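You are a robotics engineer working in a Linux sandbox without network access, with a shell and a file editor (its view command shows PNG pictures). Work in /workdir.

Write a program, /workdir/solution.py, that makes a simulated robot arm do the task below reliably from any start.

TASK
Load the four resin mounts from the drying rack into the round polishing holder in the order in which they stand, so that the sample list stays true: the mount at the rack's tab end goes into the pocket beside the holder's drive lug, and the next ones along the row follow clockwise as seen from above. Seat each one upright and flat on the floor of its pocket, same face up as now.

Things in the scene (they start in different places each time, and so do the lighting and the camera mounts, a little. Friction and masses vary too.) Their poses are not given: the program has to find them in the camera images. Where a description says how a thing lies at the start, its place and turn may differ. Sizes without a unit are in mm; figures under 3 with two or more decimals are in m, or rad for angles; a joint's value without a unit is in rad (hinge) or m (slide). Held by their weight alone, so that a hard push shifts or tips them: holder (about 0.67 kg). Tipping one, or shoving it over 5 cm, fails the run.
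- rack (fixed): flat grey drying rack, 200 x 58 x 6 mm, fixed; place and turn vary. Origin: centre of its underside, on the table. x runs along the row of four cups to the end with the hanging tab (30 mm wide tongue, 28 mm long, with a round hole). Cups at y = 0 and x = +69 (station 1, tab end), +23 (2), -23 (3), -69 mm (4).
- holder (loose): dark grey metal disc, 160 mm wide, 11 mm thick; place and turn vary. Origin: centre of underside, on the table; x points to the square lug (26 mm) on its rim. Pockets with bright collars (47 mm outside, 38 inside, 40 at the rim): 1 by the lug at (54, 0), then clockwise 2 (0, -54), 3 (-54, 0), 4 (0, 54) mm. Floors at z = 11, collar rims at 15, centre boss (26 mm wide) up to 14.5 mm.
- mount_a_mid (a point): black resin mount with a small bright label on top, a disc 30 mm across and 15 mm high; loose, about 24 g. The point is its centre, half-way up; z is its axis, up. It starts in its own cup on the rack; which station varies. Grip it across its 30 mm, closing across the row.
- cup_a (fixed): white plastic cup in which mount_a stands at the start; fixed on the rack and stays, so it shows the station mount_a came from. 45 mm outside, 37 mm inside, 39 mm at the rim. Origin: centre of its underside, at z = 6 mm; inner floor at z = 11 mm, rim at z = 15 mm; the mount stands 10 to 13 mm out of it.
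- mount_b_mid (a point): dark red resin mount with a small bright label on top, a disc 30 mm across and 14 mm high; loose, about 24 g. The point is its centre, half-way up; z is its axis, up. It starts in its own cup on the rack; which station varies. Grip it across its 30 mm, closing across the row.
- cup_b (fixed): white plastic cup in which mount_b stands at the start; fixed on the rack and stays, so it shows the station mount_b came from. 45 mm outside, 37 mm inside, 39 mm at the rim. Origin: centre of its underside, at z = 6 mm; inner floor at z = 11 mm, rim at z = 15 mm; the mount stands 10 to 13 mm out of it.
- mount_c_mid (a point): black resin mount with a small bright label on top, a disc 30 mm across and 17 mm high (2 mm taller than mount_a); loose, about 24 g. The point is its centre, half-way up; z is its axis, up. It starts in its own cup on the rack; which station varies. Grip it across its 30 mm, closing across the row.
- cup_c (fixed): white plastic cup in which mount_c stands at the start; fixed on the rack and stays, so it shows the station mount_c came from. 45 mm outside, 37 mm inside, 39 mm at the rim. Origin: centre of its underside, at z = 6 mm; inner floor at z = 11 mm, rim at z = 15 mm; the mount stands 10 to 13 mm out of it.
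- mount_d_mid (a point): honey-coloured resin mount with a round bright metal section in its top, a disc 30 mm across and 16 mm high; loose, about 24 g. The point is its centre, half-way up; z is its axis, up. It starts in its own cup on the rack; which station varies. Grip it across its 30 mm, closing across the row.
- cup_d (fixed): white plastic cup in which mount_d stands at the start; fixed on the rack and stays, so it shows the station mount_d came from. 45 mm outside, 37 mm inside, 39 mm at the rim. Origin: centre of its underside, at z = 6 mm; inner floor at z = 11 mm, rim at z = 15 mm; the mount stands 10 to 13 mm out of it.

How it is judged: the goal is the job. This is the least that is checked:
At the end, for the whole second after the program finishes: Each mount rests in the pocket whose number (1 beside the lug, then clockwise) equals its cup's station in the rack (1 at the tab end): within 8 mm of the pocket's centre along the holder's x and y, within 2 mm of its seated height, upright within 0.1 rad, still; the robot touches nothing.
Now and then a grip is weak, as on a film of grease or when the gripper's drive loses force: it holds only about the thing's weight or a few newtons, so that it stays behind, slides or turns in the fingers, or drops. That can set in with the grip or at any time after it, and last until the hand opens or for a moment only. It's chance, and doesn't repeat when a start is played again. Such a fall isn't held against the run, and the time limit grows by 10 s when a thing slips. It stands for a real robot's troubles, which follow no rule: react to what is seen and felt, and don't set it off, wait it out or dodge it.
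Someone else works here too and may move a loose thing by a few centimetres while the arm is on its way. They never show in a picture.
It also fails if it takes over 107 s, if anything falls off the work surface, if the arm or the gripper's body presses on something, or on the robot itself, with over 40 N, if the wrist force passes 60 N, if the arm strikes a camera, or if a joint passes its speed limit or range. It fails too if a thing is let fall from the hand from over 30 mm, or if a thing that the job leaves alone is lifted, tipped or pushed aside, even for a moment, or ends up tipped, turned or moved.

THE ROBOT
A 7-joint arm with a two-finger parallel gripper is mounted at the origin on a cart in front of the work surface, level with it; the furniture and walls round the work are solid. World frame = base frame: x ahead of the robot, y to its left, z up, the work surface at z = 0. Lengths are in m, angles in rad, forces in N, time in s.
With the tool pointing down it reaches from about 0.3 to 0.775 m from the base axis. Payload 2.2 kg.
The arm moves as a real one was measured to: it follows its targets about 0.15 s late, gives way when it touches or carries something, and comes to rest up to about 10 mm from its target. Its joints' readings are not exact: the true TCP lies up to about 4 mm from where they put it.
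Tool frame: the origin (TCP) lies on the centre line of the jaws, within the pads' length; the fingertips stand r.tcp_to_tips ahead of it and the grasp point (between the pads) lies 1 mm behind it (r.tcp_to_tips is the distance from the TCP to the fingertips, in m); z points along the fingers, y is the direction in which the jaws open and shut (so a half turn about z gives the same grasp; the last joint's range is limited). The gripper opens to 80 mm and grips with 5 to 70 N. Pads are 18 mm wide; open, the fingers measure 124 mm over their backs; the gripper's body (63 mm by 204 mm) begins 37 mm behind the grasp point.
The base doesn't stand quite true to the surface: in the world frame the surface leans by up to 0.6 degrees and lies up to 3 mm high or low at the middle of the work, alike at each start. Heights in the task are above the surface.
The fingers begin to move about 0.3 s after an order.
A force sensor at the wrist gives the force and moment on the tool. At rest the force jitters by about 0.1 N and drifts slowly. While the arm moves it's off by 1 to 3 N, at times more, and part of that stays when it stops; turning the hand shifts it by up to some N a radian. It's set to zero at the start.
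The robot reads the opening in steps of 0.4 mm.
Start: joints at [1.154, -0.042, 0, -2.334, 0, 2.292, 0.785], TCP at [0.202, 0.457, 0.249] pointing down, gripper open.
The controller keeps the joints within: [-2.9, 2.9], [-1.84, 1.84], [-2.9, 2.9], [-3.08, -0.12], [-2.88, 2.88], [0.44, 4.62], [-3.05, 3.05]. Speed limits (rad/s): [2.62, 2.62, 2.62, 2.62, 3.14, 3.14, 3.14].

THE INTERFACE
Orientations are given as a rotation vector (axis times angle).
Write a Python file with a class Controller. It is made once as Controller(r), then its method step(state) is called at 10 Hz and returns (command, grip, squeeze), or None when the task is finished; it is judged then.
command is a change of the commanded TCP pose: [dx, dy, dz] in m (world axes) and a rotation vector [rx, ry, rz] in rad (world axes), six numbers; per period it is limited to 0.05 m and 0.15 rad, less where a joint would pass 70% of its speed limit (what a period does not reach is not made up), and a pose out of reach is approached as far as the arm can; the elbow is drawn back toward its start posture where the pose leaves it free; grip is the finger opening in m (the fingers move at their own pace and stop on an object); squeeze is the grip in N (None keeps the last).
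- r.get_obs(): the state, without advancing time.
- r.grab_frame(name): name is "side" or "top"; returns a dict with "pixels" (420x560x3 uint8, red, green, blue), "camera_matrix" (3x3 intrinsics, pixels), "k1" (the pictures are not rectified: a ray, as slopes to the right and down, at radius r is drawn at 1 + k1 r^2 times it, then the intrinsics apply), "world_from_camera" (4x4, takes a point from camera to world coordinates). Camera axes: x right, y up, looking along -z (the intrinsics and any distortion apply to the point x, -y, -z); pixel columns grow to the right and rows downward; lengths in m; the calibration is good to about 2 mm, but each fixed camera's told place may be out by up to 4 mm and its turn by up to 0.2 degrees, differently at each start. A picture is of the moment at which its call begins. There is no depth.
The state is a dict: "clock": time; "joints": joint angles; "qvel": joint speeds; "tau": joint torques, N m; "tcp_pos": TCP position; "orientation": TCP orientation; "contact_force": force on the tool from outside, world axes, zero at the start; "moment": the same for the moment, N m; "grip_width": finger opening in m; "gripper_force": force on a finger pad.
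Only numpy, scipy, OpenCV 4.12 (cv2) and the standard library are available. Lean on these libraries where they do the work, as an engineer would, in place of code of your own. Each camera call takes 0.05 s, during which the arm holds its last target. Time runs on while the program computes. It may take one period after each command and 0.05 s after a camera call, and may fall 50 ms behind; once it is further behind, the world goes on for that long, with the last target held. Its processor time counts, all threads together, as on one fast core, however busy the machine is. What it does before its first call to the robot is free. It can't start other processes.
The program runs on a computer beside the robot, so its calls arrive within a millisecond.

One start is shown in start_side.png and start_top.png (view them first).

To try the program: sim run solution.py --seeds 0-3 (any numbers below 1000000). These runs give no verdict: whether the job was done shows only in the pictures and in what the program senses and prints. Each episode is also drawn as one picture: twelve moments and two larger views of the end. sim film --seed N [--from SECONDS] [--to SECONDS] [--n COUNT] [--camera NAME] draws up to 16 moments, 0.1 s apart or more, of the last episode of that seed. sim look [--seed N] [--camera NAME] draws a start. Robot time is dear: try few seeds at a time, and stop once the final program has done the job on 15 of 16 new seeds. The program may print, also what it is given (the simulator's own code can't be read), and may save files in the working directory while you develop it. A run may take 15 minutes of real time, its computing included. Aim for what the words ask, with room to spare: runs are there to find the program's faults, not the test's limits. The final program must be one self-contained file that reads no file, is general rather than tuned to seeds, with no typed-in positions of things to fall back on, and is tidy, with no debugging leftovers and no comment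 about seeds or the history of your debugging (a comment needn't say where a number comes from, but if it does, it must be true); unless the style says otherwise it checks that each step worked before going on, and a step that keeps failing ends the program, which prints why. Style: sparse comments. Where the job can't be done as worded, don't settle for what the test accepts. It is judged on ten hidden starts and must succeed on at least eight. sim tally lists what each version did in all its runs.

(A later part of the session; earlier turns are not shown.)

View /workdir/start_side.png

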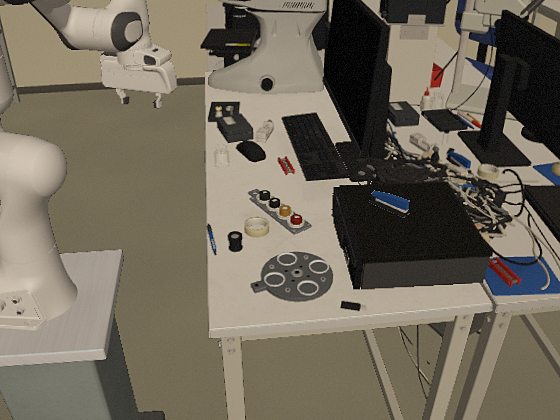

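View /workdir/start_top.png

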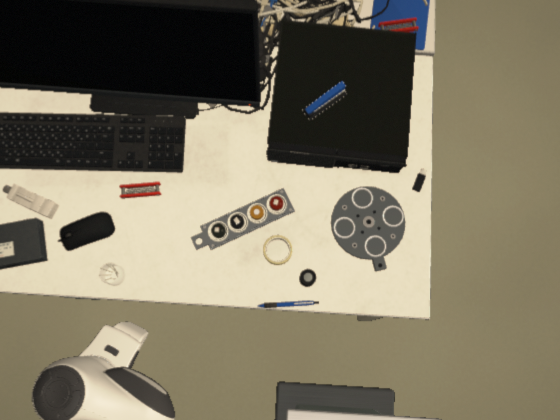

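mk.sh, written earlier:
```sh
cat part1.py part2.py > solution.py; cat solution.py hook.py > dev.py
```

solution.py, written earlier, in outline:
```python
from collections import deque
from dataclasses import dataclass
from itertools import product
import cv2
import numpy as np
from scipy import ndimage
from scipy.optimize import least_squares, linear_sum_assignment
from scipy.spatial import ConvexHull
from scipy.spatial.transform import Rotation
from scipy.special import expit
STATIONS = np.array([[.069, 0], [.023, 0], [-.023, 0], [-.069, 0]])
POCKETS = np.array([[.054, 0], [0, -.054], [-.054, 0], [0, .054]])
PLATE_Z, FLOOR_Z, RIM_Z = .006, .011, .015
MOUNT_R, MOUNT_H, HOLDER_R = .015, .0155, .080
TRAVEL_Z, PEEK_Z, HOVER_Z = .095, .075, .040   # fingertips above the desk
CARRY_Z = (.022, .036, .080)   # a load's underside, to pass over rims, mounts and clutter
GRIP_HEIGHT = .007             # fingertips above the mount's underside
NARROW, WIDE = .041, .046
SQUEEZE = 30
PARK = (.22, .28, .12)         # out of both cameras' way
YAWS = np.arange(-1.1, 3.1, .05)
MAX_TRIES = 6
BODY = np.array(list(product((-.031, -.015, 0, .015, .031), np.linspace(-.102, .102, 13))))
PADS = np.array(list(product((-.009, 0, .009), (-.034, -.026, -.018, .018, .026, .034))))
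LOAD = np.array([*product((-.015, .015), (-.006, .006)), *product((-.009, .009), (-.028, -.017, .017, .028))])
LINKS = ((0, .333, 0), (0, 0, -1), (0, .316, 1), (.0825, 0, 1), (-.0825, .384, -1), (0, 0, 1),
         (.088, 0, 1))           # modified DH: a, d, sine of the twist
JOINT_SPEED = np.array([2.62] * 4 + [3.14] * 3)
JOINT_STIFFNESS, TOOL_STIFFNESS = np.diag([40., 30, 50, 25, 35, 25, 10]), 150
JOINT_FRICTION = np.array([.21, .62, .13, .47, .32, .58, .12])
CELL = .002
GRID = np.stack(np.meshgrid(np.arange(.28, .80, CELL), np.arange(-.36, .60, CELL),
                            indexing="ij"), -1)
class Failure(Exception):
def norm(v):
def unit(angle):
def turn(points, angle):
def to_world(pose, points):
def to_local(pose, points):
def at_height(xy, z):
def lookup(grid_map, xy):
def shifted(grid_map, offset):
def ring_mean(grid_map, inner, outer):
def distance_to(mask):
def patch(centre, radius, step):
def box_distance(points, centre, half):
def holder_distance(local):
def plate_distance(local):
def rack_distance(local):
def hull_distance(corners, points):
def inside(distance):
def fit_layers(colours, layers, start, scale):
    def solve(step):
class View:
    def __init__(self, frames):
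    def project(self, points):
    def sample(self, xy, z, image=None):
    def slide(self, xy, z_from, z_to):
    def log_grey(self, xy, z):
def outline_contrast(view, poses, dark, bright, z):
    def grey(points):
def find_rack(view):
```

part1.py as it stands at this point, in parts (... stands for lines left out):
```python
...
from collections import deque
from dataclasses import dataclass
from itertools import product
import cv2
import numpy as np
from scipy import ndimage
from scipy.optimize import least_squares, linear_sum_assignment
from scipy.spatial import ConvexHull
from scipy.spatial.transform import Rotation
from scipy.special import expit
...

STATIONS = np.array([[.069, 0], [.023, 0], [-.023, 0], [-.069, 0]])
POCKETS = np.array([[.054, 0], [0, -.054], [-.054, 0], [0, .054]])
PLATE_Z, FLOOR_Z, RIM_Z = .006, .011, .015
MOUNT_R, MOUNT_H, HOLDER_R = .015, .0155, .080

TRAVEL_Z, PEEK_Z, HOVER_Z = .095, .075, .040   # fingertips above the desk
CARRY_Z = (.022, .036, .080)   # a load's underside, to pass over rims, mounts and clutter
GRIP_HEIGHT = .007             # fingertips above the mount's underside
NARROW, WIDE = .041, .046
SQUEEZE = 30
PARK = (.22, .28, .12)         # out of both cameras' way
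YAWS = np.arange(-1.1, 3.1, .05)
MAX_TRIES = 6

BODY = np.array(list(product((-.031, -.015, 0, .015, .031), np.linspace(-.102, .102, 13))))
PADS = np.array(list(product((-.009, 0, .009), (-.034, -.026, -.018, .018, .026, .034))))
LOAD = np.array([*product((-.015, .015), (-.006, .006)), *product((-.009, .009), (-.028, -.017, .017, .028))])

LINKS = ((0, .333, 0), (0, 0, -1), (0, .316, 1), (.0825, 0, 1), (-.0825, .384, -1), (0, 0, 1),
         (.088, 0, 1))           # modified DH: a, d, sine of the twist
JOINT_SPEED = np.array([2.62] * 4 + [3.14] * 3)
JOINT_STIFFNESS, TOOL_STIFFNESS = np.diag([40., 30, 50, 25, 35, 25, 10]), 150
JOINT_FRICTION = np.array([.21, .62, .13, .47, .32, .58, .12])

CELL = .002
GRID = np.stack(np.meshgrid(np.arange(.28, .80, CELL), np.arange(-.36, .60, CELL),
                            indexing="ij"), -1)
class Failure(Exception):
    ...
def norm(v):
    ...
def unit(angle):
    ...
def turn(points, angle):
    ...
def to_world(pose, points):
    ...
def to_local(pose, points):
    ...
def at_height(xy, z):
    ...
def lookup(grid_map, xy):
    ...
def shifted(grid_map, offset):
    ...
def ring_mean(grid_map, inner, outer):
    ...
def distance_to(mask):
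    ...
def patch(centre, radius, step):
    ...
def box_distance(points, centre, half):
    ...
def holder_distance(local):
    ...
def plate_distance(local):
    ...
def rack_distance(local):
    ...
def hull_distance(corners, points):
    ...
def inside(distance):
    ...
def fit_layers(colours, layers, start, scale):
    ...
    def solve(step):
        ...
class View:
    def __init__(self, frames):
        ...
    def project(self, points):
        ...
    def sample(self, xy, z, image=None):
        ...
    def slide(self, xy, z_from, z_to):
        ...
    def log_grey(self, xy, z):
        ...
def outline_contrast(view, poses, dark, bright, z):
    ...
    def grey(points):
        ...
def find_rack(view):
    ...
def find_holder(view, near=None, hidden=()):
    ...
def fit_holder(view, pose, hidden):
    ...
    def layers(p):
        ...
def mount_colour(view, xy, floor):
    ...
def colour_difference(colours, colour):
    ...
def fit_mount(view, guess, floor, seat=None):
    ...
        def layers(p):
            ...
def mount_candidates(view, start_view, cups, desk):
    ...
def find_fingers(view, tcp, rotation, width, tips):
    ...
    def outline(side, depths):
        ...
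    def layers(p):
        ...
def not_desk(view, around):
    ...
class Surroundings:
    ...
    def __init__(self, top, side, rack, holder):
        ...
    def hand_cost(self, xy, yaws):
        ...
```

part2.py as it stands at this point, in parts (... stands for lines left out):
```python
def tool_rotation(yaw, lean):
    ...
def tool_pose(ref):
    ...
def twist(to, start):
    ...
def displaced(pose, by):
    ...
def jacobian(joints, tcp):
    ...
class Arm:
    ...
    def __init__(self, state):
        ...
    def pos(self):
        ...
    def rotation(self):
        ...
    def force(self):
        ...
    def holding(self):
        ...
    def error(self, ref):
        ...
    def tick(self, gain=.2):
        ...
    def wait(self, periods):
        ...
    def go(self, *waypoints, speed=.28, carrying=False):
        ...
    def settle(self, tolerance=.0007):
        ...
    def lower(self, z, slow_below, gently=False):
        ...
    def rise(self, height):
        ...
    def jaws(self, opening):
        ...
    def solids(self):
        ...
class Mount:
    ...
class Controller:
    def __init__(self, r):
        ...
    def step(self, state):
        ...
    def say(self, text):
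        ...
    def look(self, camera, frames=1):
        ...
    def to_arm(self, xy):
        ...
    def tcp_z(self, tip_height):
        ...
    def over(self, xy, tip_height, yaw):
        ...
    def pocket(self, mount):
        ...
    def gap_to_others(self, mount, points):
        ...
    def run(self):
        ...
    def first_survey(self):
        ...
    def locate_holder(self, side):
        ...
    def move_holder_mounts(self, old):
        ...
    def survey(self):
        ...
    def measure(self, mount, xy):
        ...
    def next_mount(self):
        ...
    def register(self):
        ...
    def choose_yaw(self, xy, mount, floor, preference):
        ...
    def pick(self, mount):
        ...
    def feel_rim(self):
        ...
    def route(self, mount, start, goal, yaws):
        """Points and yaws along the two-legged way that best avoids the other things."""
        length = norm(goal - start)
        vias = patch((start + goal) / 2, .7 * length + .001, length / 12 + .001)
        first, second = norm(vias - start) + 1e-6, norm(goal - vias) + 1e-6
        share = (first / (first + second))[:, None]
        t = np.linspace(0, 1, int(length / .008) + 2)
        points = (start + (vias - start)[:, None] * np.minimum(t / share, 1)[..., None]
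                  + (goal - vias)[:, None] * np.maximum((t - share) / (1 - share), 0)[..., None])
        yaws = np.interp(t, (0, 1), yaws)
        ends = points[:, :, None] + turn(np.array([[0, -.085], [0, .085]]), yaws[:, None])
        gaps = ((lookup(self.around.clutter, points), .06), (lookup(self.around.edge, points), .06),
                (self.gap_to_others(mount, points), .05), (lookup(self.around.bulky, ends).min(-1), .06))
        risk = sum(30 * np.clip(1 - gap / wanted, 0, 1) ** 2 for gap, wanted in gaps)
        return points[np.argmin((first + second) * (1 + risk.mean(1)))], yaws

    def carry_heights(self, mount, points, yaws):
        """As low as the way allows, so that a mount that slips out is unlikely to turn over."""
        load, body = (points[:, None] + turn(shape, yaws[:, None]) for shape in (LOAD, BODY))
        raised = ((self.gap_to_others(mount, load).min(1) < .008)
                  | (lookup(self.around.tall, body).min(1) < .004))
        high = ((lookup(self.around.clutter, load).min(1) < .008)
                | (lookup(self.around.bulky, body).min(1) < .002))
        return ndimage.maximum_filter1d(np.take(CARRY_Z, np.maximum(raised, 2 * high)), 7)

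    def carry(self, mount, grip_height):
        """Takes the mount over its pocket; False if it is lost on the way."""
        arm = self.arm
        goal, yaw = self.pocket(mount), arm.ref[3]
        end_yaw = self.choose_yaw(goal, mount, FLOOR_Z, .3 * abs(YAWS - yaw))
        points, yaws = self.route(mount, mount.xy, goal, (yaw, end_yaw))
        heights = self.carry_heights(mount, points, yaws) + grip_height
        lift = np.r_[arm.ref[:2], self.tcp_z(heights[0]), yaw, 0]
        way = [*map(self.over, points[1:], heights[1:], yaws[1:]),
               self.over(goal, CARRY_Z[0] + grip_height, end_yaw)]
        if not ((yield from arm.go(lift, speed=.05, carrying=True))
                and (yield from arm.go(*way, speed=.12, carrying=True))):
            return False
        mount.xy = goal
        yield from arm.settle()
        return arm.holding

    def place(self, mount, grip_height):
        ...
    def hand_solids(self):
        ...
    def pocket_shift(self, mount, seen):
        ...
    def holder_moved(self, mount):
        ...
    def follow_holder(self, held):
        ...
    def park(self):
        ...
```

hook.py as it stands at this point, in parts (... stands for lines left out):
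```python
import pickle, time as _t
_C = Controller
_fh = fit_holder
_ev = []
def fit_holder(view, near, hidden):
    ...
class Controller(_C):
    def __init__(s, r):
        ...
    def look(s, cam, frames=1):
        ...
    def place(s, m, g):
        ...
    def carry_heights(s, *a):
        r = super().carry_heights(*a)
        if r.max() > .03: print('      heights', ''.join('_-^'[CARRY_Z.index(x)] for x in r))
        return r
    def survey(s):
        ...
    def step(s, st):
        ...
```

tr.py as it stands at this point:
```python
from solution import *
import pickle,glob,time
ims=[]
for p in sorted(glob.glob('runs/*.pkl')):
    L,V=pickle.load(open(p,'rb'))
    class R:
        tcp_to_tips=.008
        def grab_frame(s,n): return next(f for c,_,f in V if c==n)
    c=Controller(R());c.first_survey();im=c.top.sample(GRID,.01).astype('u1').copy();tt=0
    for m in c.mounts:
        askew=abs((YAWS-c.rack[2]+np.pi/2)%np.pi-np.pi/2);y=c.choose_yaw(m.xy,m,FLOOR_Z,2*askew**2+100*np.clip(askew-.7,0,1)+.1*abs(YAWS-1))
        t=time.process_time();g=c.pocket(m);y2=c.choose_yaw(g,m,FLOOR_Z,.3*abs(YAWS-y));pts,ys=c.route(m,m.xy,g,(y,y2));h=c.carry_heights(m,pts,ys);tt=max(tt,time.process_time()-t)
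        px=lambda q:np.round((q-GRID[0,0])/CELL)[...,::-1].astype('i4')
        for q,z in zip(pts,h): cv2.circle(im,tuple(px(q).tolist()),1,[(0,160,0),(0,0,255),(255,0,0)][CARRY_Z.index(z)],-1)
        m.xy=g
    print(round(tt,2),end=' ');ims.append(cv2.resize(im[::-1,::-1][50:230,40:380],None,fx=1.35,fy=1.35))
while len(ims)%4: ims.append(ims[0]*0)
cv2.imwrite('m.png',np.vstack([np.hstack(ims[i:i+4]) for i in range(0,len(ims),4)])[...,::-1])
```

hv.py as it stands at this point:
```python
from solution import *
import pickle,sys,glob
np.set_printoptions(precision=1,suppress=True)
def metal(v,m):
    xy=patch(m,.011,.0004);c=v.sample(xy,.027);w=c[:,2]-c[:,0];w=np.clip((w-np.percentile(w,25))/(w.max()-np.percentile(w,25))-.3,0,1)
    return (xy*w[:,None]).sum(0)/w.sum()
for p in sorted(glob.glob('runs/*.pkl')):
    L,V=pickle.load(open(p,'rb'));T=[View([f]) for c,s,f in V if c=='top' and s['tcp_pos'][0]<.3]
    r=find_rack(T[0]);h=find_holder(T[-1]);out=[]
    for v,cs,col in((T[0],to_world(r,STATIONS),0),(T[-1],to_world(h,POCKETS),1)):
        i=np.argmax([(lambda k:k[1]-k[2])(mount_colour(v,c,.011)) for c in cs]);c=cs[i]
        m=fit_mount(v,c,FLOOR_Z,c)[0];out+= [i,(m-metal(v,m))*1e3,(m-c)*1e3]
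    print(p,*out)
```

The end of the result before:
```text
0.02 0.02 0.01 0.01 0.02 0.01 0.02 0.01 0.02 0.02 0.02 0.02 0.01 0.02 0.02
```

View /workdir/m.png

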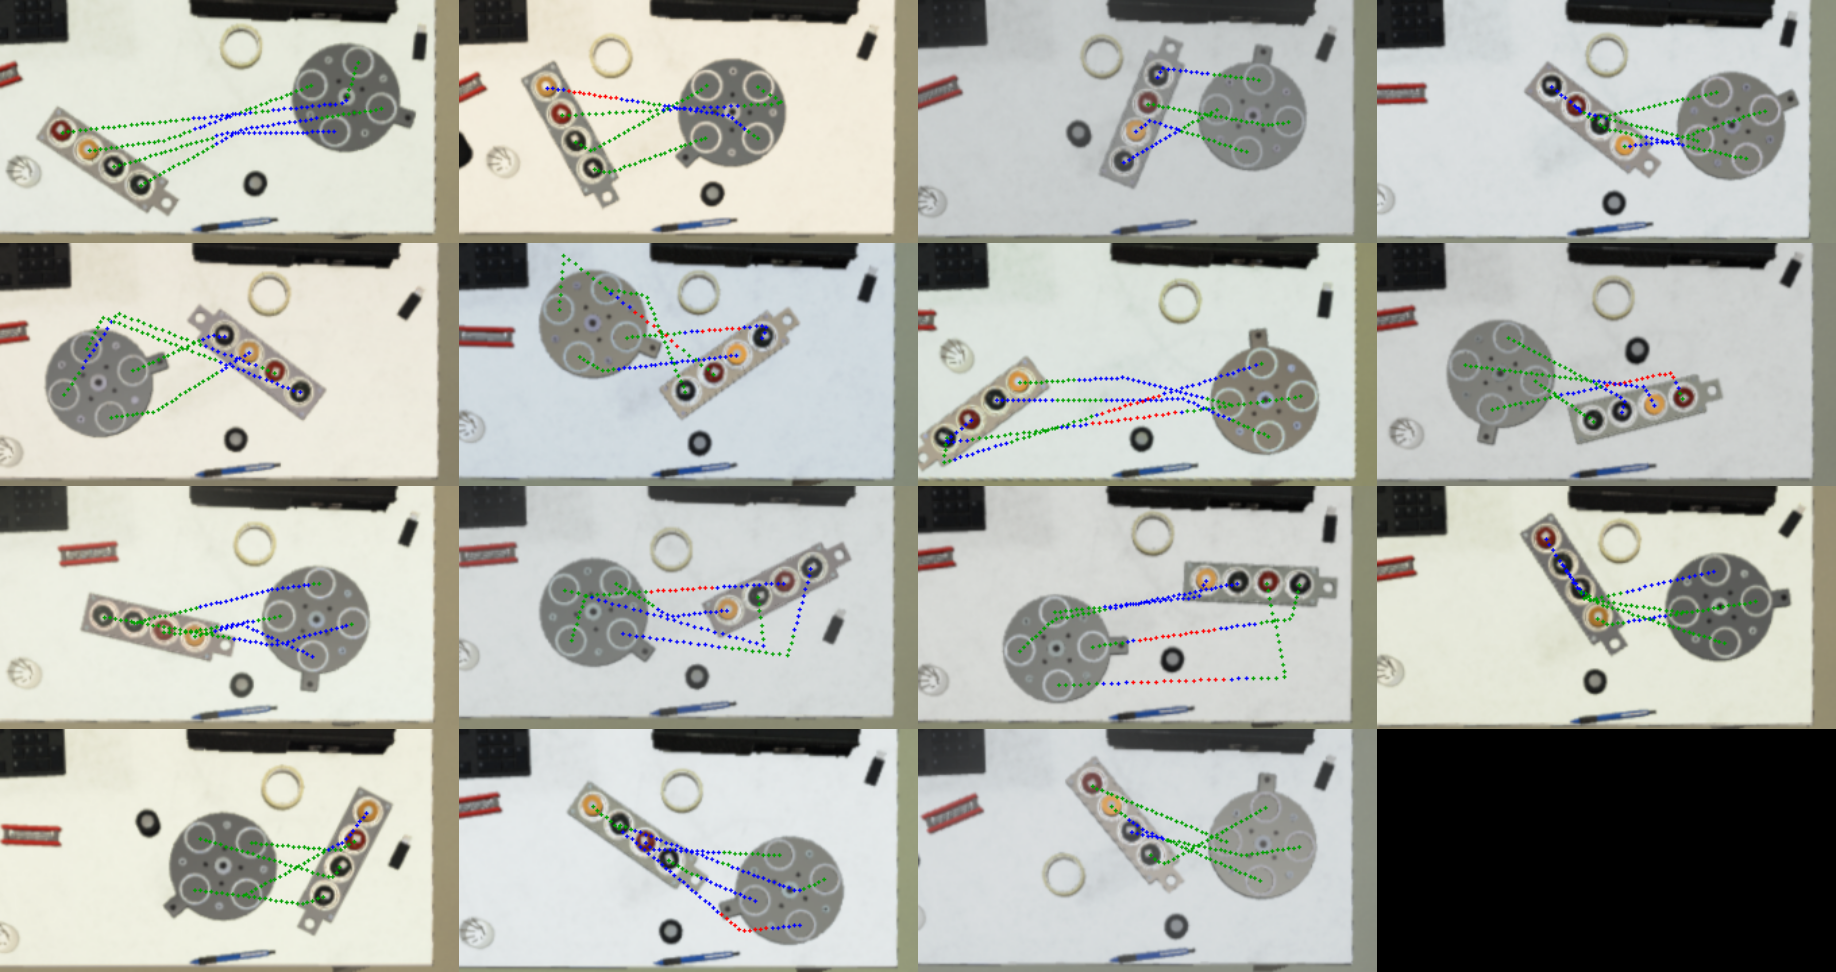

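```bash
cd /workdir; python3 - <<'E'
def rep(a,b):
    global s
    assert s.count(a)==1,a
    s=s.replace(a,b)
s=open('part1.py').read()
rep("CARRY_Z = (.022, .036, .080)   # a load's underside, to pass over rims, mounts and clutter","CARRY_Z = .022                 # a carried mount's underside above the desk")
rep('''LOAD = np.array([*product((-.015, .015), (-.006, .006)), *product((-.009, .009), (-.028, -.017, .017, .028))])''','''LOAD = np.array([*product((-.015, .015), (-.006, .006)),
                 *product((-.009, .009), (-.028, -.017, .017, .028))])''')
open('part1.py','w').write(s)
s=open('part2.py').read()
a=s.index("        gaps = ((lookup");b=s.index("        return points[np.argmin")
s=s[:a]+'''        clutter = lookup(self.around.clutter, points)
        hazards = ((clutter, .06, 10), (clutter, .042, 1000),
                   (lookup(self.around.edge, points), .07, 50),
                   (self.gap_to_others(mount, points), .045, 15),
                   (lookup(self.around.bulky, ends).min(-1), .05, 100))
        risk = sum(weight * np.clip(1 - gap / wanted, 0, 1) ** 2 for gap, wanted, weight in hazards)
'''+s[b:]
a=s.index("        raised = ((self");b=s.index("    def carry(self")
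s=s[:a]+'''        heights = np.select([lookup(self.around.bulky, body).min(1) < .002,
                             lookup(self.around.clutter, load).min(1) < .007,
                             self.gap_to_others(mount, load).min(1) < .008,
                             lookup(self.around.tall, body).min(1) < .004],
                            [.080, .080, .036, .028], CARRY_Z)
        return ndimage.maximum_filter1d(heights, 7)

'''+s[b:]
rep("CARRY_Z[0]","CARRY_Z")
open('part2.py','w').write(s)
E
sed -i "s/CARRY_Z.index(x)/[.022,.028,.036,.08].index(x)/; s/'_-^'/'_.-^'/" hook.py; sed -i 's/\[(0,160,0),(0,0,255),(255,0,0)\]\[CARRY_Z.index(z)\]/[(0,160,0),(0,200,200),(0,0,255),(255,0,0)][[.022,.028,.036,.08].index(z)]/' tr.py; sh mk.sh; OMP_NUM_THREADS=1 python3 tr.py;  sim run devdrop.py --seeds 14-16
```

View /workdir/m.png

```text
0.02 0.02 0.02 0.02 0.01 0.01 0.02 0.01 0.01 0.02 0.01 0.01 0.01 0.02 0.01 seed 14: ran (63.13 s, 0.98 s of it while the program computed)
  peaks (forces smoothed over 0.04 s; joint_speed as a share of its limit): {'wrist_N': 11.86, 'joint_speed': 0.68}
  printed:
          grip h 7.6 contact dz -0.3 yaw 2.65 -> 2.65 track [-0.1 -0.1  0.  -1.  -0.4 -0.1] F [ 0.3 -0.   0. ]
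     16.8 s  mount 1 is seated, 2.1 mm from its pocket's centre
          resid world [0.3 2.2] tool [ 0.8 -2.1] holder d [-0. -0.  0.] offs [2.1]
          INJECTED DROP
     24.1 s  mount 2 is not in the fingers
     26.2 s  mount 2 is not face up, 122.6 mm from its pocket's centre
          heights ____--------_--------
          INJECTED DROP
     32.8 s  mount 3 is not in the fingers
     35.3 s  mount 2 is not face up, 122.6 mm from its pocket's centre
     35.3 s  mount 3 is not seated, 150.9 mm from its pocket's centre
          heights ____----------------
          side check [ 0.4  2.3 -7.9]
          side check [0.4 2.4 0.7]
          grip h 7.6 contact dz -0.3 yaw 3.00 -> 1.95 track [ 0.2  1.  -0.2 -0.2 -0.   4.1] F [ 0.2 -0.1  0.1]
     49.2 s  mount 2 is not face up, 122.6 mm from its pocket's centre
     49.2 s  mount 3 is seated, 1.3 mm from its pocket's centre
          resid world [ 1.1 -0.9] tool [-1.3 -0.6] holder d [ 0.  -0.   0.2] offs [2.0, 1.3]
          grip h 7.6 contact dz -1.5 yaw 2.75 -> 2.75 track [-0.4 -0.1  0.  -1.2  1.2 -0.4] F [0.7 0.2 0.2]
     61.5 s  mount 2 is not face up, 122.5 mm from its pocket's centre
     61.5 s  mount 4 is seated, 0.2 mm from its pocket's centre
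          resid world [0.3 0.2] tool [-0.1 -0.3] holder d [-0. -0. -0.] offs [1.9, 1.3, 0.2]
    Stopped: the remaining mounts have fallen over, or their pockets are blocked.
    clutter cells changed 0
    offset [ 3.6 -6.7] desk 0.0013496524539000944 runs/r23681081.pkl
seed 15: ran (76.32 s, 1.22 s of it while the program computed)
  peaks (forces smoothed over 0.04 s; joint_speed as a share of its limit): {'wrist_N': 12.77, 'joint_speed': 0.66}
  printed:
          grip h 6.2 contact dz 0.8 yaw 0.85 -> 0.35 track [-0.3  0.8  0.1 -0.4 -0.8  3. ] F [ 0.6 -0.6  0.3]
     17.0 s  mount 1 is seated, 2.1 mm from its pocket's centre
          resid world [-1.7 -1.5] tool [-2.1 -0.8] holder d [-0.   0.   0.1] offs [2.1]
          INJECTED DROP
     22.8 s  mount 2 is not in the fingers
     24.9 s  mount 2 is not seated, 247.9 mm from its pocket's centre
          grip h 7.6 contact dz 0.3 yaw 0.15 -> 0.15 track [-0.4 -0.1 -0.  -1.6  3.3  1.2] F [ 0.5 -0.7  0.5]
     38.4 s  mount 2 is seated, 0.6 mm from its pocket's centre
          resid world [-0.  -0.3] tool [-0.1 -0.3] holder d [-0.  -0.   0.1] offs [2.1, 0.6]
          INJECTED DROP
     44.9 s  mount 3 is not in the fingers
     47.1 s  mount 3 is not seated, 159.8 mm from its pocket's centre
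          grip h 7.5 contact dz -0.5 yaw -0.70 -> -0.70 track [-0.4  0.5 -0.   0.3  2.9 -0.5] F [ 0.3 -1.1  0.4]
     60.6 s  mount 3 is seated, 2.1 mm from its pocket's centre
          resid world [-0.1  1.5] tool [-1.   1.1] holder d [-0. -0.  0.] offs [2.1, 0.6, 2.1]
          grip h 7.7 contact dz -0.5 yaw 0.00 -> 0.00 track [-0.5  0.1 -0.  -0.1  2.9  0.1] F [ 0.3 -0.7  0.4]
     74.7 s  mount 4 is seated, 1.1 mm from its pocket's centre
          resid world [-0. -1.] tool [-0. -1.] holder d [ 0.  -0.  -0.3] offs [2.1, 0.6, 2.1, 1.1]
     74.7 s  all four mounts are seated
    clutter cells changed 0
    offset [ 1.2 -3.5] desk 0.001692254033571844 runs/r23722294.pkl
seed 16: ran (80.61 s, 1.06 s of it while the program computed)
  peaks (forces smoothed over 0.04 s; joint_speed as a share of its limit): {'wrist_N': 11.18, 'joint_speed': 0.69}; upsets: ['holder was moved 20 mm at 1.9 s']
  printed:
          side check [20.1 -2.9 -3.6]
          side check [-0.7  1.9 -3.1]
     13.5 s  the holder has moved by 20 mm
          grip h 6.8 contact dz -0.3 yaw 0.55 -> 0.30 track [-0.2 -0.2  0.  -0.   0.8  0.2] F [-0.9  0.2  0.1]
     20.2 s  mount 1 is seated, 1.3 mm from its pocket's centre
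          resid world [-0.7 -0. ] tool [-0.7  0.2] holder d [ 0.  -0.4  4. ] offs [1.3]
          INJECTED DROP
     25.7 s  mount 2 is not in the fingers
     27.7 s  mount 2 is not seated, 201.6 mm from its pocket's centre
          grip h 7.6 contact dz 0.2 yaw 1.20 -> 1.20 track [-0.1 -0.3 -0.4 -3.3  3.   1.6] F [-0.4 -0.1  0. ]
     41.1 s  mount 2 is seated, 1.4 mm from its pocket's centre
          resid world [-0.1 -1.1] tool [-1.1 -0.3] holder d [0. 0. 0.] offs [1.3, 1.4]
          heights ___...............------------.....______
          INJECTED DROP
     49.8 s  mount 3 is not in the fingers
     52.1 s  mount 3 is not seated, 108.2 mm from its pocket's centre
          side check [ 1.  -1.2 -3.9]
          grip h 7.5 contact dz 0.8 yaw 0.15 -> 0.15 track [ 0.1  0.  -0.  -0.3 -3.   1.7] F [-1.3  0.7  0. ]
     64.0 s  mount 3 is seated, 0.6 mm from its pocket's centre
          resid world [-0.4  0.4] tool [-0.3  0.5] holder d [-0.  -0.   0.2] offs [1.3, 1.4, 0.6]
          heights _______.........................--------.....
          side check [-0.3  1.5  4.1]
          side check [-0.3  1.5  5.2]
          grip h 7.9 contact dz -1.0 yaw 0.85 -> 1.05 track [-0.5  0.2  0.  -1.6  2.3  0.6] F [-0.4  0.2  0.2]
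     79.0 s  mount 4 is seated, 1.0 mm from its pocket's centre
          resid world [-0.4  0.3] tool [0.  0.5] holder d [ 0. -0. -0.] offs [1.3, 1.4, 0.6, 1.0]
     79.0 s  all four mounts are seated
    clutter cells changed 0
    offset [6. 2.] desk 0.0015764095369105516 runs/r23720721.pkl
seed 14 drawn, picture: /workdir/pics/film_27_14.png
seed 15 drawn, picture: /workdir/pics/film_27_15.png
seed 16 drawn, picture: /workdir/pics/film_27_16.png
3 run
```

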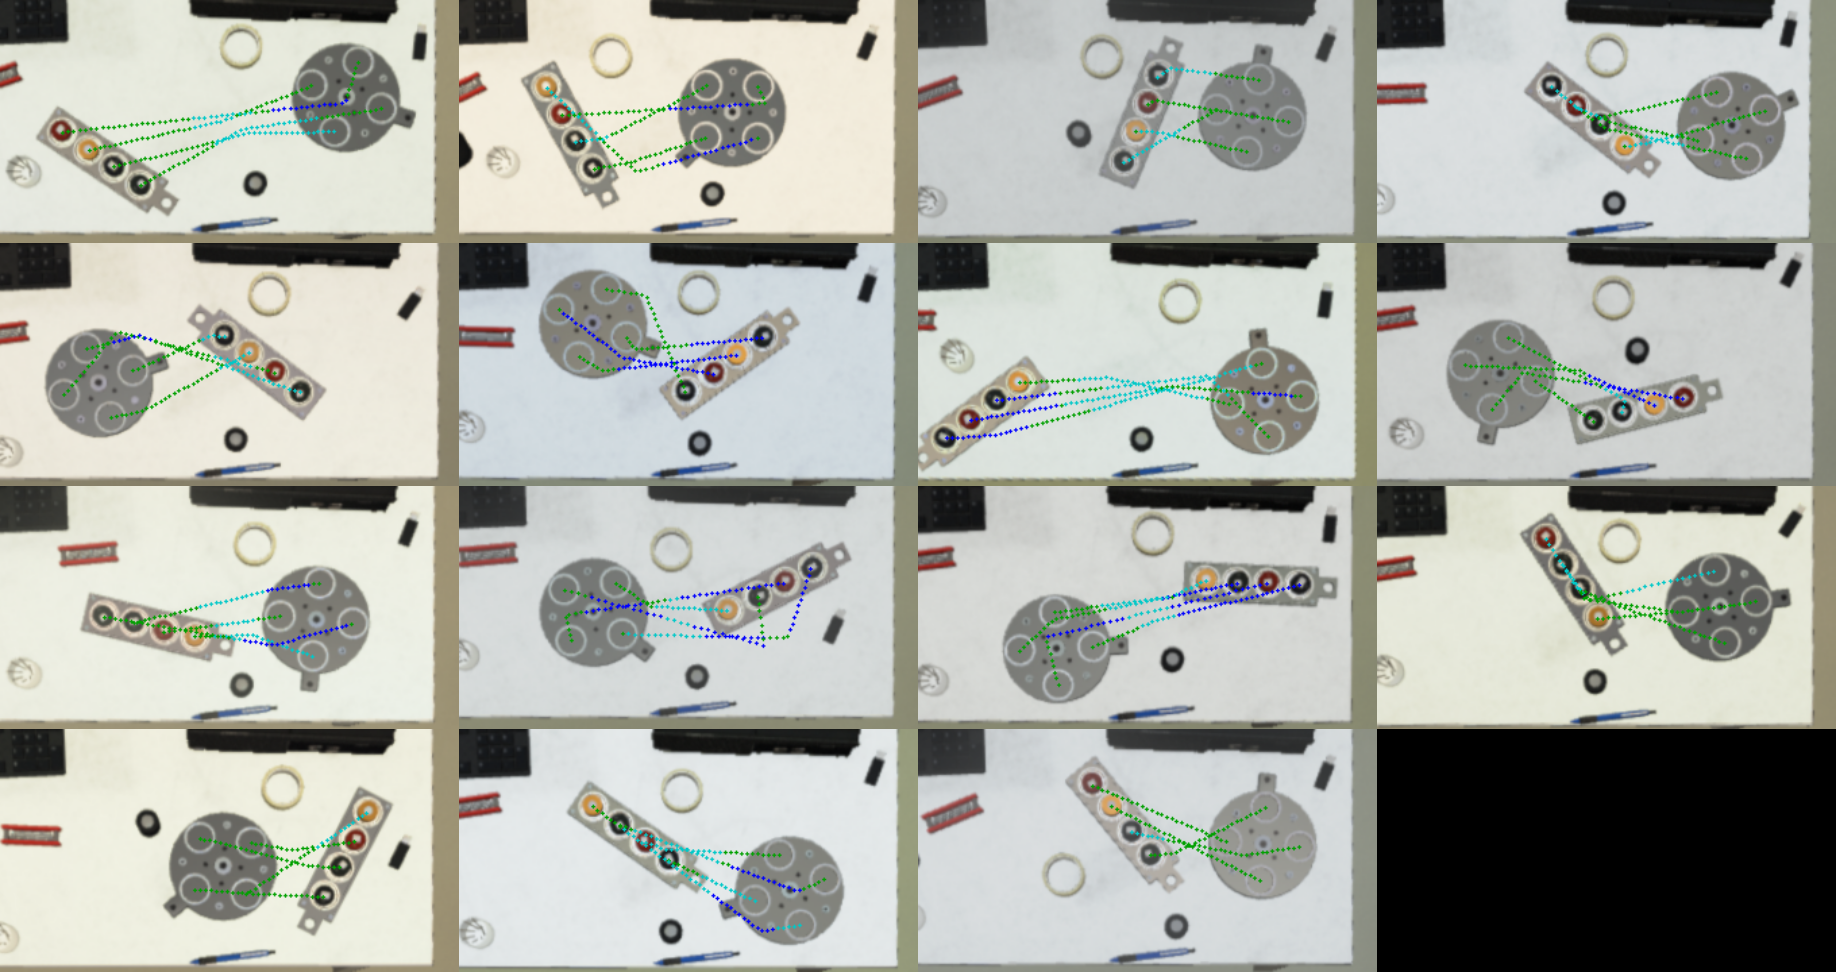

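```bash
cd /workdir; cat > mg.py <<'E'
import solution
from solution import *
import pickle,glob
np.set_printoptions(precision=1,suppress=True,linewidth=200)
fl=solution.fit_layers;log=[]
def f2(*a):
    r=fl(*a);log.append(r);return r
solution.fit_layers=f2
for p in sorted(glob.glob('runs/*.pkl'))[1:]:
    L,V=pickle.load(open(p,'rb'))
    c,st,f=[x for x in V if x[0]=='top'][1];find_fingers(View([f]),st['tcp_pos'],Rotation.from_rotvec(st['orientation']),st['grip_width'],.008);a=log[-1][2]
    T=[View([f]) for c,s,f in V if c=='top' and s['tcp_pos'][0]<.3];S=[View([f]) for c,s,f in V if c=='side' and s['tcp_pos'][0]<.3]
    r=find_rack(T[0]);h=find_holder(T[-1]);b=log[-1][2];find_holder(S[-1],h);b2=log[-1][2];cups=to_world(r,STATIONS)
    pl,sc=mount_candidates(T[-1],T[0],cups,GRID[...,0]>.35);mk=[];ul=[]
    col=np.array([mount_colour(T[0],fit_mount(T[0],c,FLOOR_Z,c)[0],FLOOR_Z) for c in cups])
    for x in pl:
        P=to_world(h,POCKETS);i=norm(P-x).argmin();fit_mount(T[-1],x,FLOOR_Z,P[i] if norm(P[i]-x)<.02 else None);mk.append(log[-1][1][1,2]);ul.append(colour_difference(mount_colour(T[-1],x,FLOOR_Z),col).min())
    v=np.array([norm(np.diff([a_['tcp_pos'][:2],b_['tcp_pos'][:2]],axis=0))[0] for a_,b_ in zip(L,L[1:])]+[0])
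    car=[l for l,u in zip(L,v) if l['op']==0 and l['gripper_force']>5 and u>.004]
    print(p[6:14],'%.2f %.2f %.2f'%(a,b,b2),sc*10,np.array(mk),np.array(ul),'minz %.1f maxF %.1f'%(min(l['tcp_pos'][2] for l in car)*1e3-15,max(norm(l['contact_force']) for l in car)))
E
OMP_NUM_THREADS=1 python3 mg.py; sed -n '/^def tool_rotation/,$p' solution.py; awk 'length>105' solution.py
```

```text
22061746 0.27 0.15 0.32 [ 8.  10.  10.8  9. ] [202.5 200.7 173.6 122.5] [0.2 0.  0.2 0.1] minz 30.7 maxF 4.0
22327798 0.28 0.17 0.28 [6.  6.7 5.9 6.1] [115.6 130.2  81.1 135.2] [0.1 0.1 0.  0.1] minz 34.4 maxF 3.8
22351103 0.20 0.18 0.32 [ 9.8 11.8  9.5  2.6 10.3] [121.7 175.9 181.  -44.  182.7] [0.  0.1 0.2 1.6 0. ] minz 31.7 maxF 2.6
22370730 0.30 0.17 0.37 [ 3.4  6.7 11.4  9.2  4.6  9.2] [ 35.8 169.3 174.9 168.9  -9.5 131.3] [1.5 0.  0.1 0.1 1.  0. ] minz 34.8 maxF 2.8
22411075 0.47 0.18 0.30 [ 9.4 10.2 11.5 10. ] [163.9 135.  194.2 183.2] [0.2 0.1 0.  0.1] minz 37.2 maxF 3.7
22550772 0.28 0.17 0.30 [ 1.6  2.1 10.5  2.3  2.2  1.7  8.7 11.8  1.6  2.1 10.6  2.2  5.1] [-49.1  19.1 130.6 -22.9 -23.7 -21.9 209.6 180.1   3.4   5.5 174.6  -3.1 -33.4] [2.8 1.6 0.  1.7 1.5 1.6 0.1 0.2 1.5 1.6 0.  1.5 1.4] minz 32.0 maxF 3.8
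22552356 0.29 0.17 0.31 [ 1.8  1.7 12.2 10.7  8.7 10.6] [ 39.6 -50.9 177.3 130.3 146.6 184.5] [1.8 2.1 0.1 0.  0.1 0.1] minz 35.9 maxF 3.1
22847474 0.47 0.16 0.28 [2.2 2.6 6.5 7.5 9.  7.2] [ -4.8   9.8 185.3  97.1 -13.5 166.4] [1.5 1.1 0.1 0.3 0.1 0.3] minz 33.3 maxF 2.9
22911926 0.85 0.13 0.46 [1.8 1.8 3.9 7.  6.8 1.7 6.3 6.6] [ -7.9  -9.9 -16.  132.2 149.3   4.5 118.6 141.4] [0.8 0.8 0.7 0.1 0.1 0.8 0.1 0.1] minz 32.9 maxF 3.2
22917897 0.30 0.18 0.28 [ 3.1  3.3 12.8 11.   3.7 11.   7.9  1.5] [-58.7 -24.8 178.2 142.9 -19.2 173.8 176.1 -61.1] [1.4 1.8 0.  0.  1.2 0.1 0.1 1.7] minz 34.4 maxF 2.7
22957070 0.21 0.16 0.23 [9.  9.3 9.4 1.9 9.8 1.7] [175.3 143.  185.5 -64.1 148.  -48.8] [0.1 0.1 0.1 1.8 0.1 1.6] minz 31.1 maxF 3.0
23260283 0.33 0.18 0.37 [ 8.8  9.3  8.3 11.4] [ 194.3  202.5 -140.8  174.7] [0.1 0.  0.3 0. ] minz 31.9 maxF 3.2
23263480 0.27 0.15 0.33 [ 8.4  4.3 10.1  1.7 11.  14.3] [161.  -22.  209.9   2.7 197.8 -11.4] [0.1 1.2 0.  1.2 0.  0.1] minz 30.9 maxF 3.5
23349792 0.26 0.22 0.34 [6.3 6.7 8.7 6.3] [-51.6 139.8  -4.2 101.6] [1.4 0.1 0.  0.1] minz 31.2 maxF 2.3
23681081 0.33 0.48 0.42 [ 8.8  9.3 11.4 11.3] [194.3 198.    5.9 184.8] [0.1 0.  0.1 0. ] minz 22.1 maxF 3.0
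23720721 0.27 0.15 0.33 [ 8.4  4.3  9.8  9.9 11.   1.6] [162.  -18.7 210.3 171.8 191.8   6.5] [0.1 1.2 0.  0.1 0.  1.2] minz 20.3 maxF 2.4
23722294 0.26 0.22 0.34 [6.2 6.7 6.6 6.1] [102.2 145.6 137.   98.2] [0.3 0.1 0.1 0.1] minz 20.8 maxF 2.5
def tool_rotation(yaw, lean):
    return Rotation.from_euler("xzx", [np.pi, yaw, lean])


def tool_pose(ref):
    return ref[:3].copy(), tool_rotation(*ref[3:])


def twist(to, start):
    return np.r_[to[0] - start[0], (to[1] * start[1].inv()).as_rotvec()]


def displaced(pose, by):
    return pose[0] + by[:3], Rotation.from_rotvec(by[3:]) * pose[1]


def jacobian(joints, tcp):
    origin, frame, columns = np.zeros(3), np.eye(3), []
    for (a, d, sin_twist), angle in zip(LINKS, joints):
        c, s, cos_twist = np.cos(angle), np.sin(angle), 1 - abs(sin_twist)
        origin = origin + frame @ [a, -d * sin_twist, d * cos_twist]
        frame = frame @ [[c, -s, 0], [s * cos_twist, c * cos_twist, -sin_twist],
                         [s * sin_twist, c * sin_twist, cos_twist]]
        columns.append(np.r_[np.cross(frame[:, 2], tcp - origin), frame[:, 2]])
    return np.transpose(columns)


class Arm:
    """Follows a reference (x, y, z, yaw, lean), with joint friction fed forward and sag integrated.

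    The motions are generators that yield one command per control period.
    """

    def __init__(self, state):
        self.state = state
        self.sent = (self.pos, self.rotation)
        x_axis = self.rotation.apply([1, 0, 0])
        self.ref = np.r_[self.pos, np.arctan2(x_axis[1], x_axis[0]), 0]
        self.past = deque([self.ref.copy()] * 3, 3)
        self.bias = np.zeros(6)
        self.opening = state["grip_width"]

    @property
    def pos(self):
        return np.array(self.state["tcp_pos"])

    @property
    def rotation(self):
        return Rotation.from_rotvec(self.state["orientation"])

    @property
    def force(self):
        return np.array(self.state["contact_force"])

    @property
    def holding(self):
        return .012 < self.state["grip_width"] < .036

    def error(self, ref):
        return twist(tool_pose(ref), (self.pos, self.rotation))

    def tick(self, gain=.2):
        jac = jacobian(self.state["joints"], self.pos)
        inverse = np.linalg.pinv(jac)
        limit = np.repeat([.004, .02], 3)
        error = np.clip(self.error((self.past[0] + self.past[1]) / 2), -limit, limit)
        self.bias += gain * error
        target = tool_pose(self.ref)
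        wanted = inverse @ (10 * twist(target, tool_pose(self.past[2])) + 2 * error)
        stiffness = JOINT_STIFFNESS + TOOL_STIFFNESS * jac[:3].T @ jac[:3]
        lead = jac @ np.linalg.solve(stiffness, JOINT_FRICTION * np.tanh(wanted / .008))
        command = twist(displaced(target, self.bias + lead), self.sent)
        command /= max(1, np.max(abs(inverse @ command) / (.06 * JOINT_SPEED)),
                       norm(command[:3]) / .048, norm(command[3:]) / .145)
        self.sent = displaced(self.sent, command)
        self.past.append(self.ref.copy())
        yield command, self.opening, SQUEEZE

    def wait(self, periods):
        for _ in range(periods):
            yield from self.tick(.05)

    def go(self, *waypoints, speed=.28, carrying=False):
        """Runs through the waypoints with rounded corners; False if the load is lost."""
        path = np.array([self.ref, *waypoints])
        legs = np.diff(path, axis=0)
        periods = np.max([norm(legs[:, :3]) / speed, abs(legs[:, 2]) / .15,
                          norm(legs[:, 3:]) / 1.1], 0) * 10 + 1e-6
        times = np.r_[0, periods.cumsum()]
        at = np.linspace(0, times[-1], int(np.ceil(times[-1])) + 1)
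        samples = np.stack([np.interp(at, times, column) for column in path.T], 1)
        samples = np.pad(samples, ((3, 3), (0, 0)), "edge")
        rest = self.force
        for k in range(1, len(samples) - 3):
            self.ref = samples[k:k + 4].mean(0)
            yield from self.tick(np.array([.03, .03, .15 if carrying else .03, .03, .03, .03]))
            if norm(self.force - rest) > 25:
                raise Failure("the hand ran into something")
            if carrying and not self.holding:
                return False
        return True

    def settle(self, tolerance=.0007):
        close = 0
        for _ in range(15):
            yield from self.tick()
            error = self.error(self.ref)
            near = norm(error[:2]) < tolerance and abs(error[2]) < .003 and norm(error[3:]) < .012
            close = close + 1 if near else 0
            if close == 2:
                return
        if norm(error[:3]) > .005:
            raise Failure("the arm does not reach its target")

    def lower(self, z, slow_below, gently=False):
        """Descends to `z`; stops early and returns True when the hand meets something."""
        forces = deque([self.force[2]] * 8, 8)
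        for _ in range(70):
            step = np.clip(.3 * (self.ref[2] - slow_below), .0012, .003)
            self.ref[2] = max(z, self.ref[2] - step)
            yield from self.tick()
            rest = np.median(forces)
            light = gently and self.pos[2] < slow_below and min(self.force[2], forces[-1]) > rest + 1
            if light or self.force[2] > rest + 2.5:
                self.ref[2] = self.pos[2]
                self.past.extend([self.ref.copy()] * 3)
                return True
            forces.append(self.force[2])
            if self.ref[2] == z and self.pos[2] < z + .0007:
                return False
        raise Failure("the hand does not come down")

    def rise(self, height):
        """Comes off a contact, and is then about `height` above it."""
        self.ref[2] += height
        for _ in range(20):
            yield from self.tick()
            if self.pos[2] > self.ref[2] - .001:
                return

    def jaws(self, opening):
        self.opening = opening
        widths = []
        while len(widths) < 6 or (np.ptp(widths[-2:]) > .0005 and len(widths) < 20):
            yield from self.tick(.1)
            widths.append(self.state["grip_width"])

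    def solids(self):
        """Corner sets that enclose the load, the fingers, the gripper's body and the wrist."""
        boxes = ((.016, .026, .017, -.004), (.012, .038, .004, -.040), (.032, .103, -.037, -.115),
                 (.055, .055, -.100, -.300))
        return [self.pos + self.rotation.apply(list(product((-x, x), (-y, y), depths)))
                for x, y, *depths in boxes]


@dataclass
class Mount:
    station: int
    xy: np.ndarray
    colour: np.ndarray
    floor: float = FLOOR_Z
    face_up: bool = True
    seated: bool = False
    tries: int = 0
    blocked_yaw: float | None = None


class Controller:
    def __init__(self, r):
        self.r = r
        self.tips = r.tcp_to_tips
        self.arm = None
        self.offset = np.zeros(2)
        self.holder_offset = np.zeros(2)
        self.desk_z = None
        self.job = self.run()

    def step(self, state):
        self.arm = self.arm or Arm(state)
        self.arm.state = state
        try:
            return next(self.job, None)
        except Failure as reason:
            print(f"Stopped: {reason}.")
            return None

    def say(self, text):
        print(f"{self.arm.state['clock']:5.1f} s  {text}")

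    def look(self, camera, frames=1):
        return View([self.r.grab_frame(camera) for _ in range(frames)])

    def to_arm(self, xy):
        on_holder = holder_distance(to_local(self.holder, xy)) < 0
        return self.top.slide(xy, 0, self.desk_z or 0) + self.offset + on_holder * self.holder_offset

    def tcp_z(self, tip_height):
        return (self.desk_z or 0) + tip_height + self.tips

    def over(self, xy, tip_height, yaw):
        return np.r_[self.to_arm(xy), self.tcp_z(tip_height), yaw, 0]

    def pocket(self, mount):
        return to_world(self.holder, POCKETS[mount.station])

    def gap_to_others(self, mount, points):
        return np.min([norm(points - m.xy) for m in self.mounts if m is not mount], 0) - MOUNT_R

    def run(self):
        self.first_survey()
        yield from self.register()
        while not all(m.seated for m in self.mounts):
            mount = self.next_mount()
            grip_height = yield from self.pick(mount)
            placed = grip_height is not None and (yield from self.place(mount, grip_height))
            if not placed:
                self.say(f"mount {mount.station + 1} is not in the fingers")
            aimed_at = mount.xy
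            yield from self.park()
            self.survey()
            if placed and norm(aimed_at - mount.xy) < .003:
                self.holder_offset += .5 * (aimed_at - mount.xy)
        self.say("all four mounts are seated")

    def first_survey(self):
        self.top = self.start_view = self.look("top", 2)
        side = self.look("side", 3)
        self.rack = find_rack(self.top)
        self.locate_holder(side)
        self.around = Surroundings(self.top, side, self.rack, self.holder)
        self.cups = to_world(self.rack, STATIONS)
        places = [fit_mount(self.top, cup, FLOOR_Z, cup)[0] for cup in self.cups]
        self.mounts = [Mount(i, xy, mount_colour(self.top, xy, FLOOR_Z))
                       for i, xy in enumerate(places)]

    def locate_holder(self, side):
        self.holder = find_holder(self.top)
        if self.holder is None:
            raise Failure("the holder is not in sight")
        self.side_holder = find_holder(side, self.holder)

    def move_holder_mounts(self, old):
        for mount in self.mounts:
            local = to_local(old, mount.xy)
            if holder_distance(local) < 0:
                mount.xy = to_world(self.holder, local)

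    def survey(self):
        self.top = self.look("top")
        old = self.holder
        self.locate_holder(self.look("side", 2))
        self.move_holder_mounts(old)
        places, scores = mount_candidates(self.top, self.start_view, self.cups, self.around.edge > 0)
        if len(places) < len(self.mounts):
            raise Failure("a mount is out of sight")
        colours = np.array([mount_colour(self.top, xy, FLOOR_Z) for xy in places])
        unlike = np.array([colour_difference(colours, m.colour) for m in self.mounts])
        strayed = np.array([np.minimum(norm(places - m.xy) / .03, 1) for m in self.mounts])
        _, match = linear_sum_assignment(unlike + strayed - np.minimum(scores, .6))
        for mount, j in zip(self.mounts, match):
            if unlike[mount.station, j] > 2:
                raise Failure(f"mount {mount.station + 1} is out of sight")
            self.measure(mount, places[j])

    def measure(self, mount, xy):
        seats = np.r_[to_world(self.holder, POCKETS), self.cups]
        seat = seats[norm(seats - xy).argmin()] if norm(seats - xy).min() < .024 else None
        if seat is not None or holder_distance(to_local(self.holder, xy)) < 0:
            mount.floor = FLOOR_Z
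        else:
            mount.floor = PLATE_Z if rack_distance(to_local(self.rack, xy)) < 0 else 0
        mount.xy, mount.face_up = fit_mount(self.top, xy, mount.floor, seat)
        off = norm(mount.xy - self.pocket(mount))
        # A mount resting on the collar leans inward, so its top can look only 3 mm off centre.
        seated = mount.face_up and off < (.0055 if mount.seated else .0025)
        if mount.tries and not (mount.seated and seated):
            verdict = "seated" if seated else "not seated" if mount.face_up else "not face up"
            self.say(f"mount {mount.station + 1} is {verdict}, "
                     f"{off * 1e3:.1f} mm from its pocket's centre")
        mount.seated = seated

    def next_mount(self):
        waiting = [m for m in self.mounts if not m.seated]
        for mount in waiting:
            if mount.face_up and self.gap_to_others(mount, self.pocket(mount)) > .019:
                if mount.tries == MAX_TRIES:
                    raise Failure(f"mount {mount.station + 1} is not seated after {MAX_TRIES} tries")
                mount.tries += 1
                return mount
        raise Failure("the remaining mounts have fallen over, or their pockets are blocked")

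    def register(self):
        """Shows the fingertips to the top camera, over bare desk, to learn the camera's offset."""
        arm = self.arm
        arm.opening = NARROW
        cost = norm(GRID - (self.rack[:2] + self.holder[:2]) / 2)
        cost += 10 * np.clip(.045 - self.around.bare, 0, 1) + 5 * np.clip(.13 - self.around.bulky, 0, 1)
        for _ in range(3):
            spot = GRID[np.unravel_index(cost.argmin(), cost.shape)]
            cost[norm(GRID - spot) < .05] = np.inf
            yield from arm.go(np.r_[self.top.slide(spot, 0, .11), .11, np.pi / 2, .8])
            yield from arm.wait(6)
            offset = find_fingers(self.look("top"), arm.pos, arm.rotation,
                                  arm.state["grip_width"], self.tips)
            if offset is not None:
                self.offset = offset
                return
        raise Failure("the fingertips cannot be seen")

    def choose_yaw(self, xy, mount, floor, preference):
        """The yaw at `xy` that keeps the hand and the fingers clear of their neighbours."""
        points = xy + turn(PADS, YAWS[:, None])
        gap = np.minimum(self.gap_to_others(mount, points), lookup(self.around.clutter, points))
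        cost = 10 * np.clip(1 - gap.min(1) / .008, 0, 2) ** 2
        if floor < FLOOR_Z:
            gap = np.minimum(holder_distance(to_local(self.holder, points)),
                             norm(points[:, :, None] - self.cups).min(-1) - .0225)
            cost += 10 * np.clip(1 - gap.min(1) / .008, 0, 2) ** 2
        return YAWS[np.argmin(cost + self.around.hand_cost(xy, YAWS) + preference)]

    def pick(self, mount):
        """Grips the mount; returns the fingertips' height above its underside, or None."""
        arm = self.arm
        cup = self.cups[norm(self.cups - mount.xy).argmin()]
        in_cup = norm(cup - mount.xy) < .005
        preference = .05 * abs(YAWS - arm.ref[3]) + .05 * abs(YAWS - 1)
        if in_cup:
            askew = abs((YAWS - self.rack[2] + np.pi / 2) % np.pi - np.pi / 2)
            preference += 2 * askew ** 2 + 100 * np.clip(askew - .7, 0, 1)
        if mount.blocked_yaw is not None:
            preference += 5 * np.cos(YAWS - mount.blocked_yaw) ** 8
        yaw = self.choose_yaw(mount.xy, mount, mount.floor, preference)
        # Closing on the cup's centre line keeps the mount from being pinched against its wall.
        grasp = cup + unit(yaw) * (unit(yaw) @ (mount.xy - cup)) if in_cup else mount.xy
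        first = self.desk_z is None
        arm.opening, approach = (NARROW, mount.xy) if first else (WIDE, grasp)
        yield from arm.go(self.over(approach, TRAVEL_Z, yaw), self.over(approach, HOVER_Z, yaw))
        yield from arm.settle(.001)
        if first:
            yield from self.feel_rim()
            arm.ref[:2] = self.to_arm(grasp)
            yield from arm.rise(.005)
        z = self.tcp_z(mount.floor + GRIP_HEIGHT)
        if (yield from arm.lower(z, z + .002)):
            if arm.pos[2] > z + .003:
                mount.blocked_yaw = yaw
                return None
            yield from arm.rise(.001)
        yield from arm.jaws(0)
        if arm.holding and arm.state["gripper_force"] < .7 * SQUEEZE:
            self.say(f"weak grip on mount {mount.station + 1}, gripping again")
            yield from arm.jaws(NARROW)
            yield from arm.jaws(0)
        if abs(arm.state["grip_width"] - 2 * MOUNT_R) > .004:
            return None
        return arm.pos[2] - self.tcp_z(mount.floor)

    def feel_rim(self):
        """Finds the desk's height by touching the cup's rim beside the mount."""
        rim = self.tcp_z(RIM_Z)
        if not (yield from self.arm.lower(rim - .010, rim + .004)) or self.arm.pos[2] > rim + .009:
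            raise Failure("the cup's rim is not where it was seen")
        self.desk_z = self.arm.pos[2] - rim

    def route(self, mount, start, goal, yaws):
        """Points and yaws along the two-legged way that best avoids the other things."""
        length = norm(goal - start)
        vias = patch((start + goal) / 2, .7 * length + .001, length / 12 + .001)
        first, second = norm(vias - start) + 1e-6, norm(goal - vias) + 1e-6
        share = (first / (first + second))[:, None]
        t = np.linspace(0, 1, int(length / .008) + 2)
        points = (start + (vias - start)[:, None] * np.minimum(t / share, 1)[..., None]
                  + (goal - vias)[:, None] * np.maximum((t - share) / (1 - share), 0)[..., None])
        yaws = np.interp(t, (0, 1), yaws)
        ends = points[:, :, None] + turn(np.array([[0, -.085], [0, .085]]), yaws[:, None])
        clutter = lookup(self.around.clutter, points)
        hazards = ((clutter, .06, 10), (clutter, .042, 1000),
                   (lookup(self.around.edge, points), .07, 50),
                   (self.gap_to_others(mount, points), .045, 15),
                   (lookup(self.around.bulky, ends).min(-1), .05, 100))
        risk = sum(weight * np.clip(1 - gap / wanted, 0, 1) ** 2 for gap, wanted, weight in hazards)
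        return points[np.argmin((first + second) * (1 + risk.mean(1)))], yaws

    def carry_heights(self, mount, points, yaws):
        """As low as the way allows, so that a mount that slips out is unlikely to turn over."""
        load, body = (points[:, None] + turn(shape, yaws[:, None]) for shape in (LOAD, BODY))
        heights = np.select([lookup(self.around.bulky, body).min(1) < .002,
                             lookup(self.around.clutter, load).min(1) < .007,
                             self.gap_to_others(mount, load).min(1) < .008,
                             lookup(self.around.tall, body).min(1) < .004],
                            [.080, .080, .036, .028], CARRY_Z)
        return ndimage.maximum_filter1d(heights, 7)

    def carry(self, mount, grip_height):
        """Takes the mount over its pocket; False if it is lost on the way."""
        arm = self.arm
        goal, yaw = self.pocket(mount), arm.ref[3]
        end_yaw = self.choose_yaw(goal, mount, FLOOR_Z, .3 * abs(YAWS - yaw))
        points, yaws = self.route(mount, mount.xy, goal, (yaw, end_yaw))
        heights = self.carry_heights(mount, points, yaws) + grip_height
        lift = np.r_[arm.ref[:2], self.tcp_z(heights[0]), yaw, 0]
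        way = [*map(self.over, points[1:], heights[1:], yaws[1:]),
               self.over(goal, CARRY_Z + grip_height, end_yaw)]
        if not ((yield from arm.go(lift, speed=.05, carrying=True))
                and (yield from arm.go(*way, speed=.12, carrying=True))):
            return False
        mount.xy = goal
        yield from arm.settle()
        return arm.holding

    def place(self, mount, grip_height):
        """Sets the mount down in its pocket; False if it is lost on the way."""
        arm = self.arm
        watch = self.side_holder is not None
        for _ in range(3):
            if not (yield from self.carry(mount, grip_height)):
                return False
            if not (watch and self.holder_moved(mount)):
                z = self.tcp_z(FLOOR_Z + grip_height)
                touched = yield from arm.lower(z - .008, z + .003, gently=True)
                if not arm.holding:
                    return False
                if touched and arm.pos[2] < z + .018 and not (watch and self.holder_moved(mount)):
                    if arm.pos[2] < z - .002:   # the mount slid up, so the tips may be on the collar
                        yield from arm.rise(.002)
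                    yield from arm.jaws(NARROW)
                    return True
            if not (yield from arm.go(self.over(mount.xy, PEEK_Z, arm.ref[3]), carrying=True)):
                return False
            yield from arm.wait(3)
            watch = watch and self.follow_holder(mount)
        raise Failure(f"the floor of pocket {mount.station + 1} is not where it was seen")

    def hand_solids(self):
        shift = np.r_[self.side_holder[:2] - self.to_arm(self.holder[:2]), 0]
        return [corners + shift for corners in self.arm.solids()]

    def pocket_shift(self, mount, seen):
        pocket = POCKETS[mount.station]
        return norm(to_world(seen, pocket) - to_world(self.side_holder, pocket))

    def holder_moved(self, mount):
        """Checks the holder with the side camera, which sees part of it under the hand."""
        seen = fit_holder(self.look("side"), self.side_holder, self.hand_solids())
        return seen is None or self.pocket_shift(mount, seen) > .004

    def follow_holder(self, held):
        """Looks for the holder from the side; True if it is found in a new place."""
        seen = find_holder(self.look("side", 2), self.side_holder, self.hand_solids())
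        if seen is None or self.pocket_shift(held, seen) < .004:
            return False
        self.say(f"the holder has moved by {self.pocket_shift(held, seen) * 1e3:.0f} mm")
        old, in_hand = self.holder, held.xy
        self.holder, self.side_holder = old + seen - self.side_holder, seen
        self.move_holder_mounts(old)
        held.xy = in_hand
        return True

    def park(self):
        arm = self.arm
        if arm.opening == 0 and arm.state["grip_width"] > .012:
            yield from arm.jaws(NARROW)
        arm.opening = NARROW
        up = np.r_[arm.ref[:2], self.tcp_z(TRAVEL_Z + .01), arm.ref[3], 0]
        yield from arm.go(up, np.r_[PARK, arm.ref[3], 0])
        yield from arm.wait(1)
```

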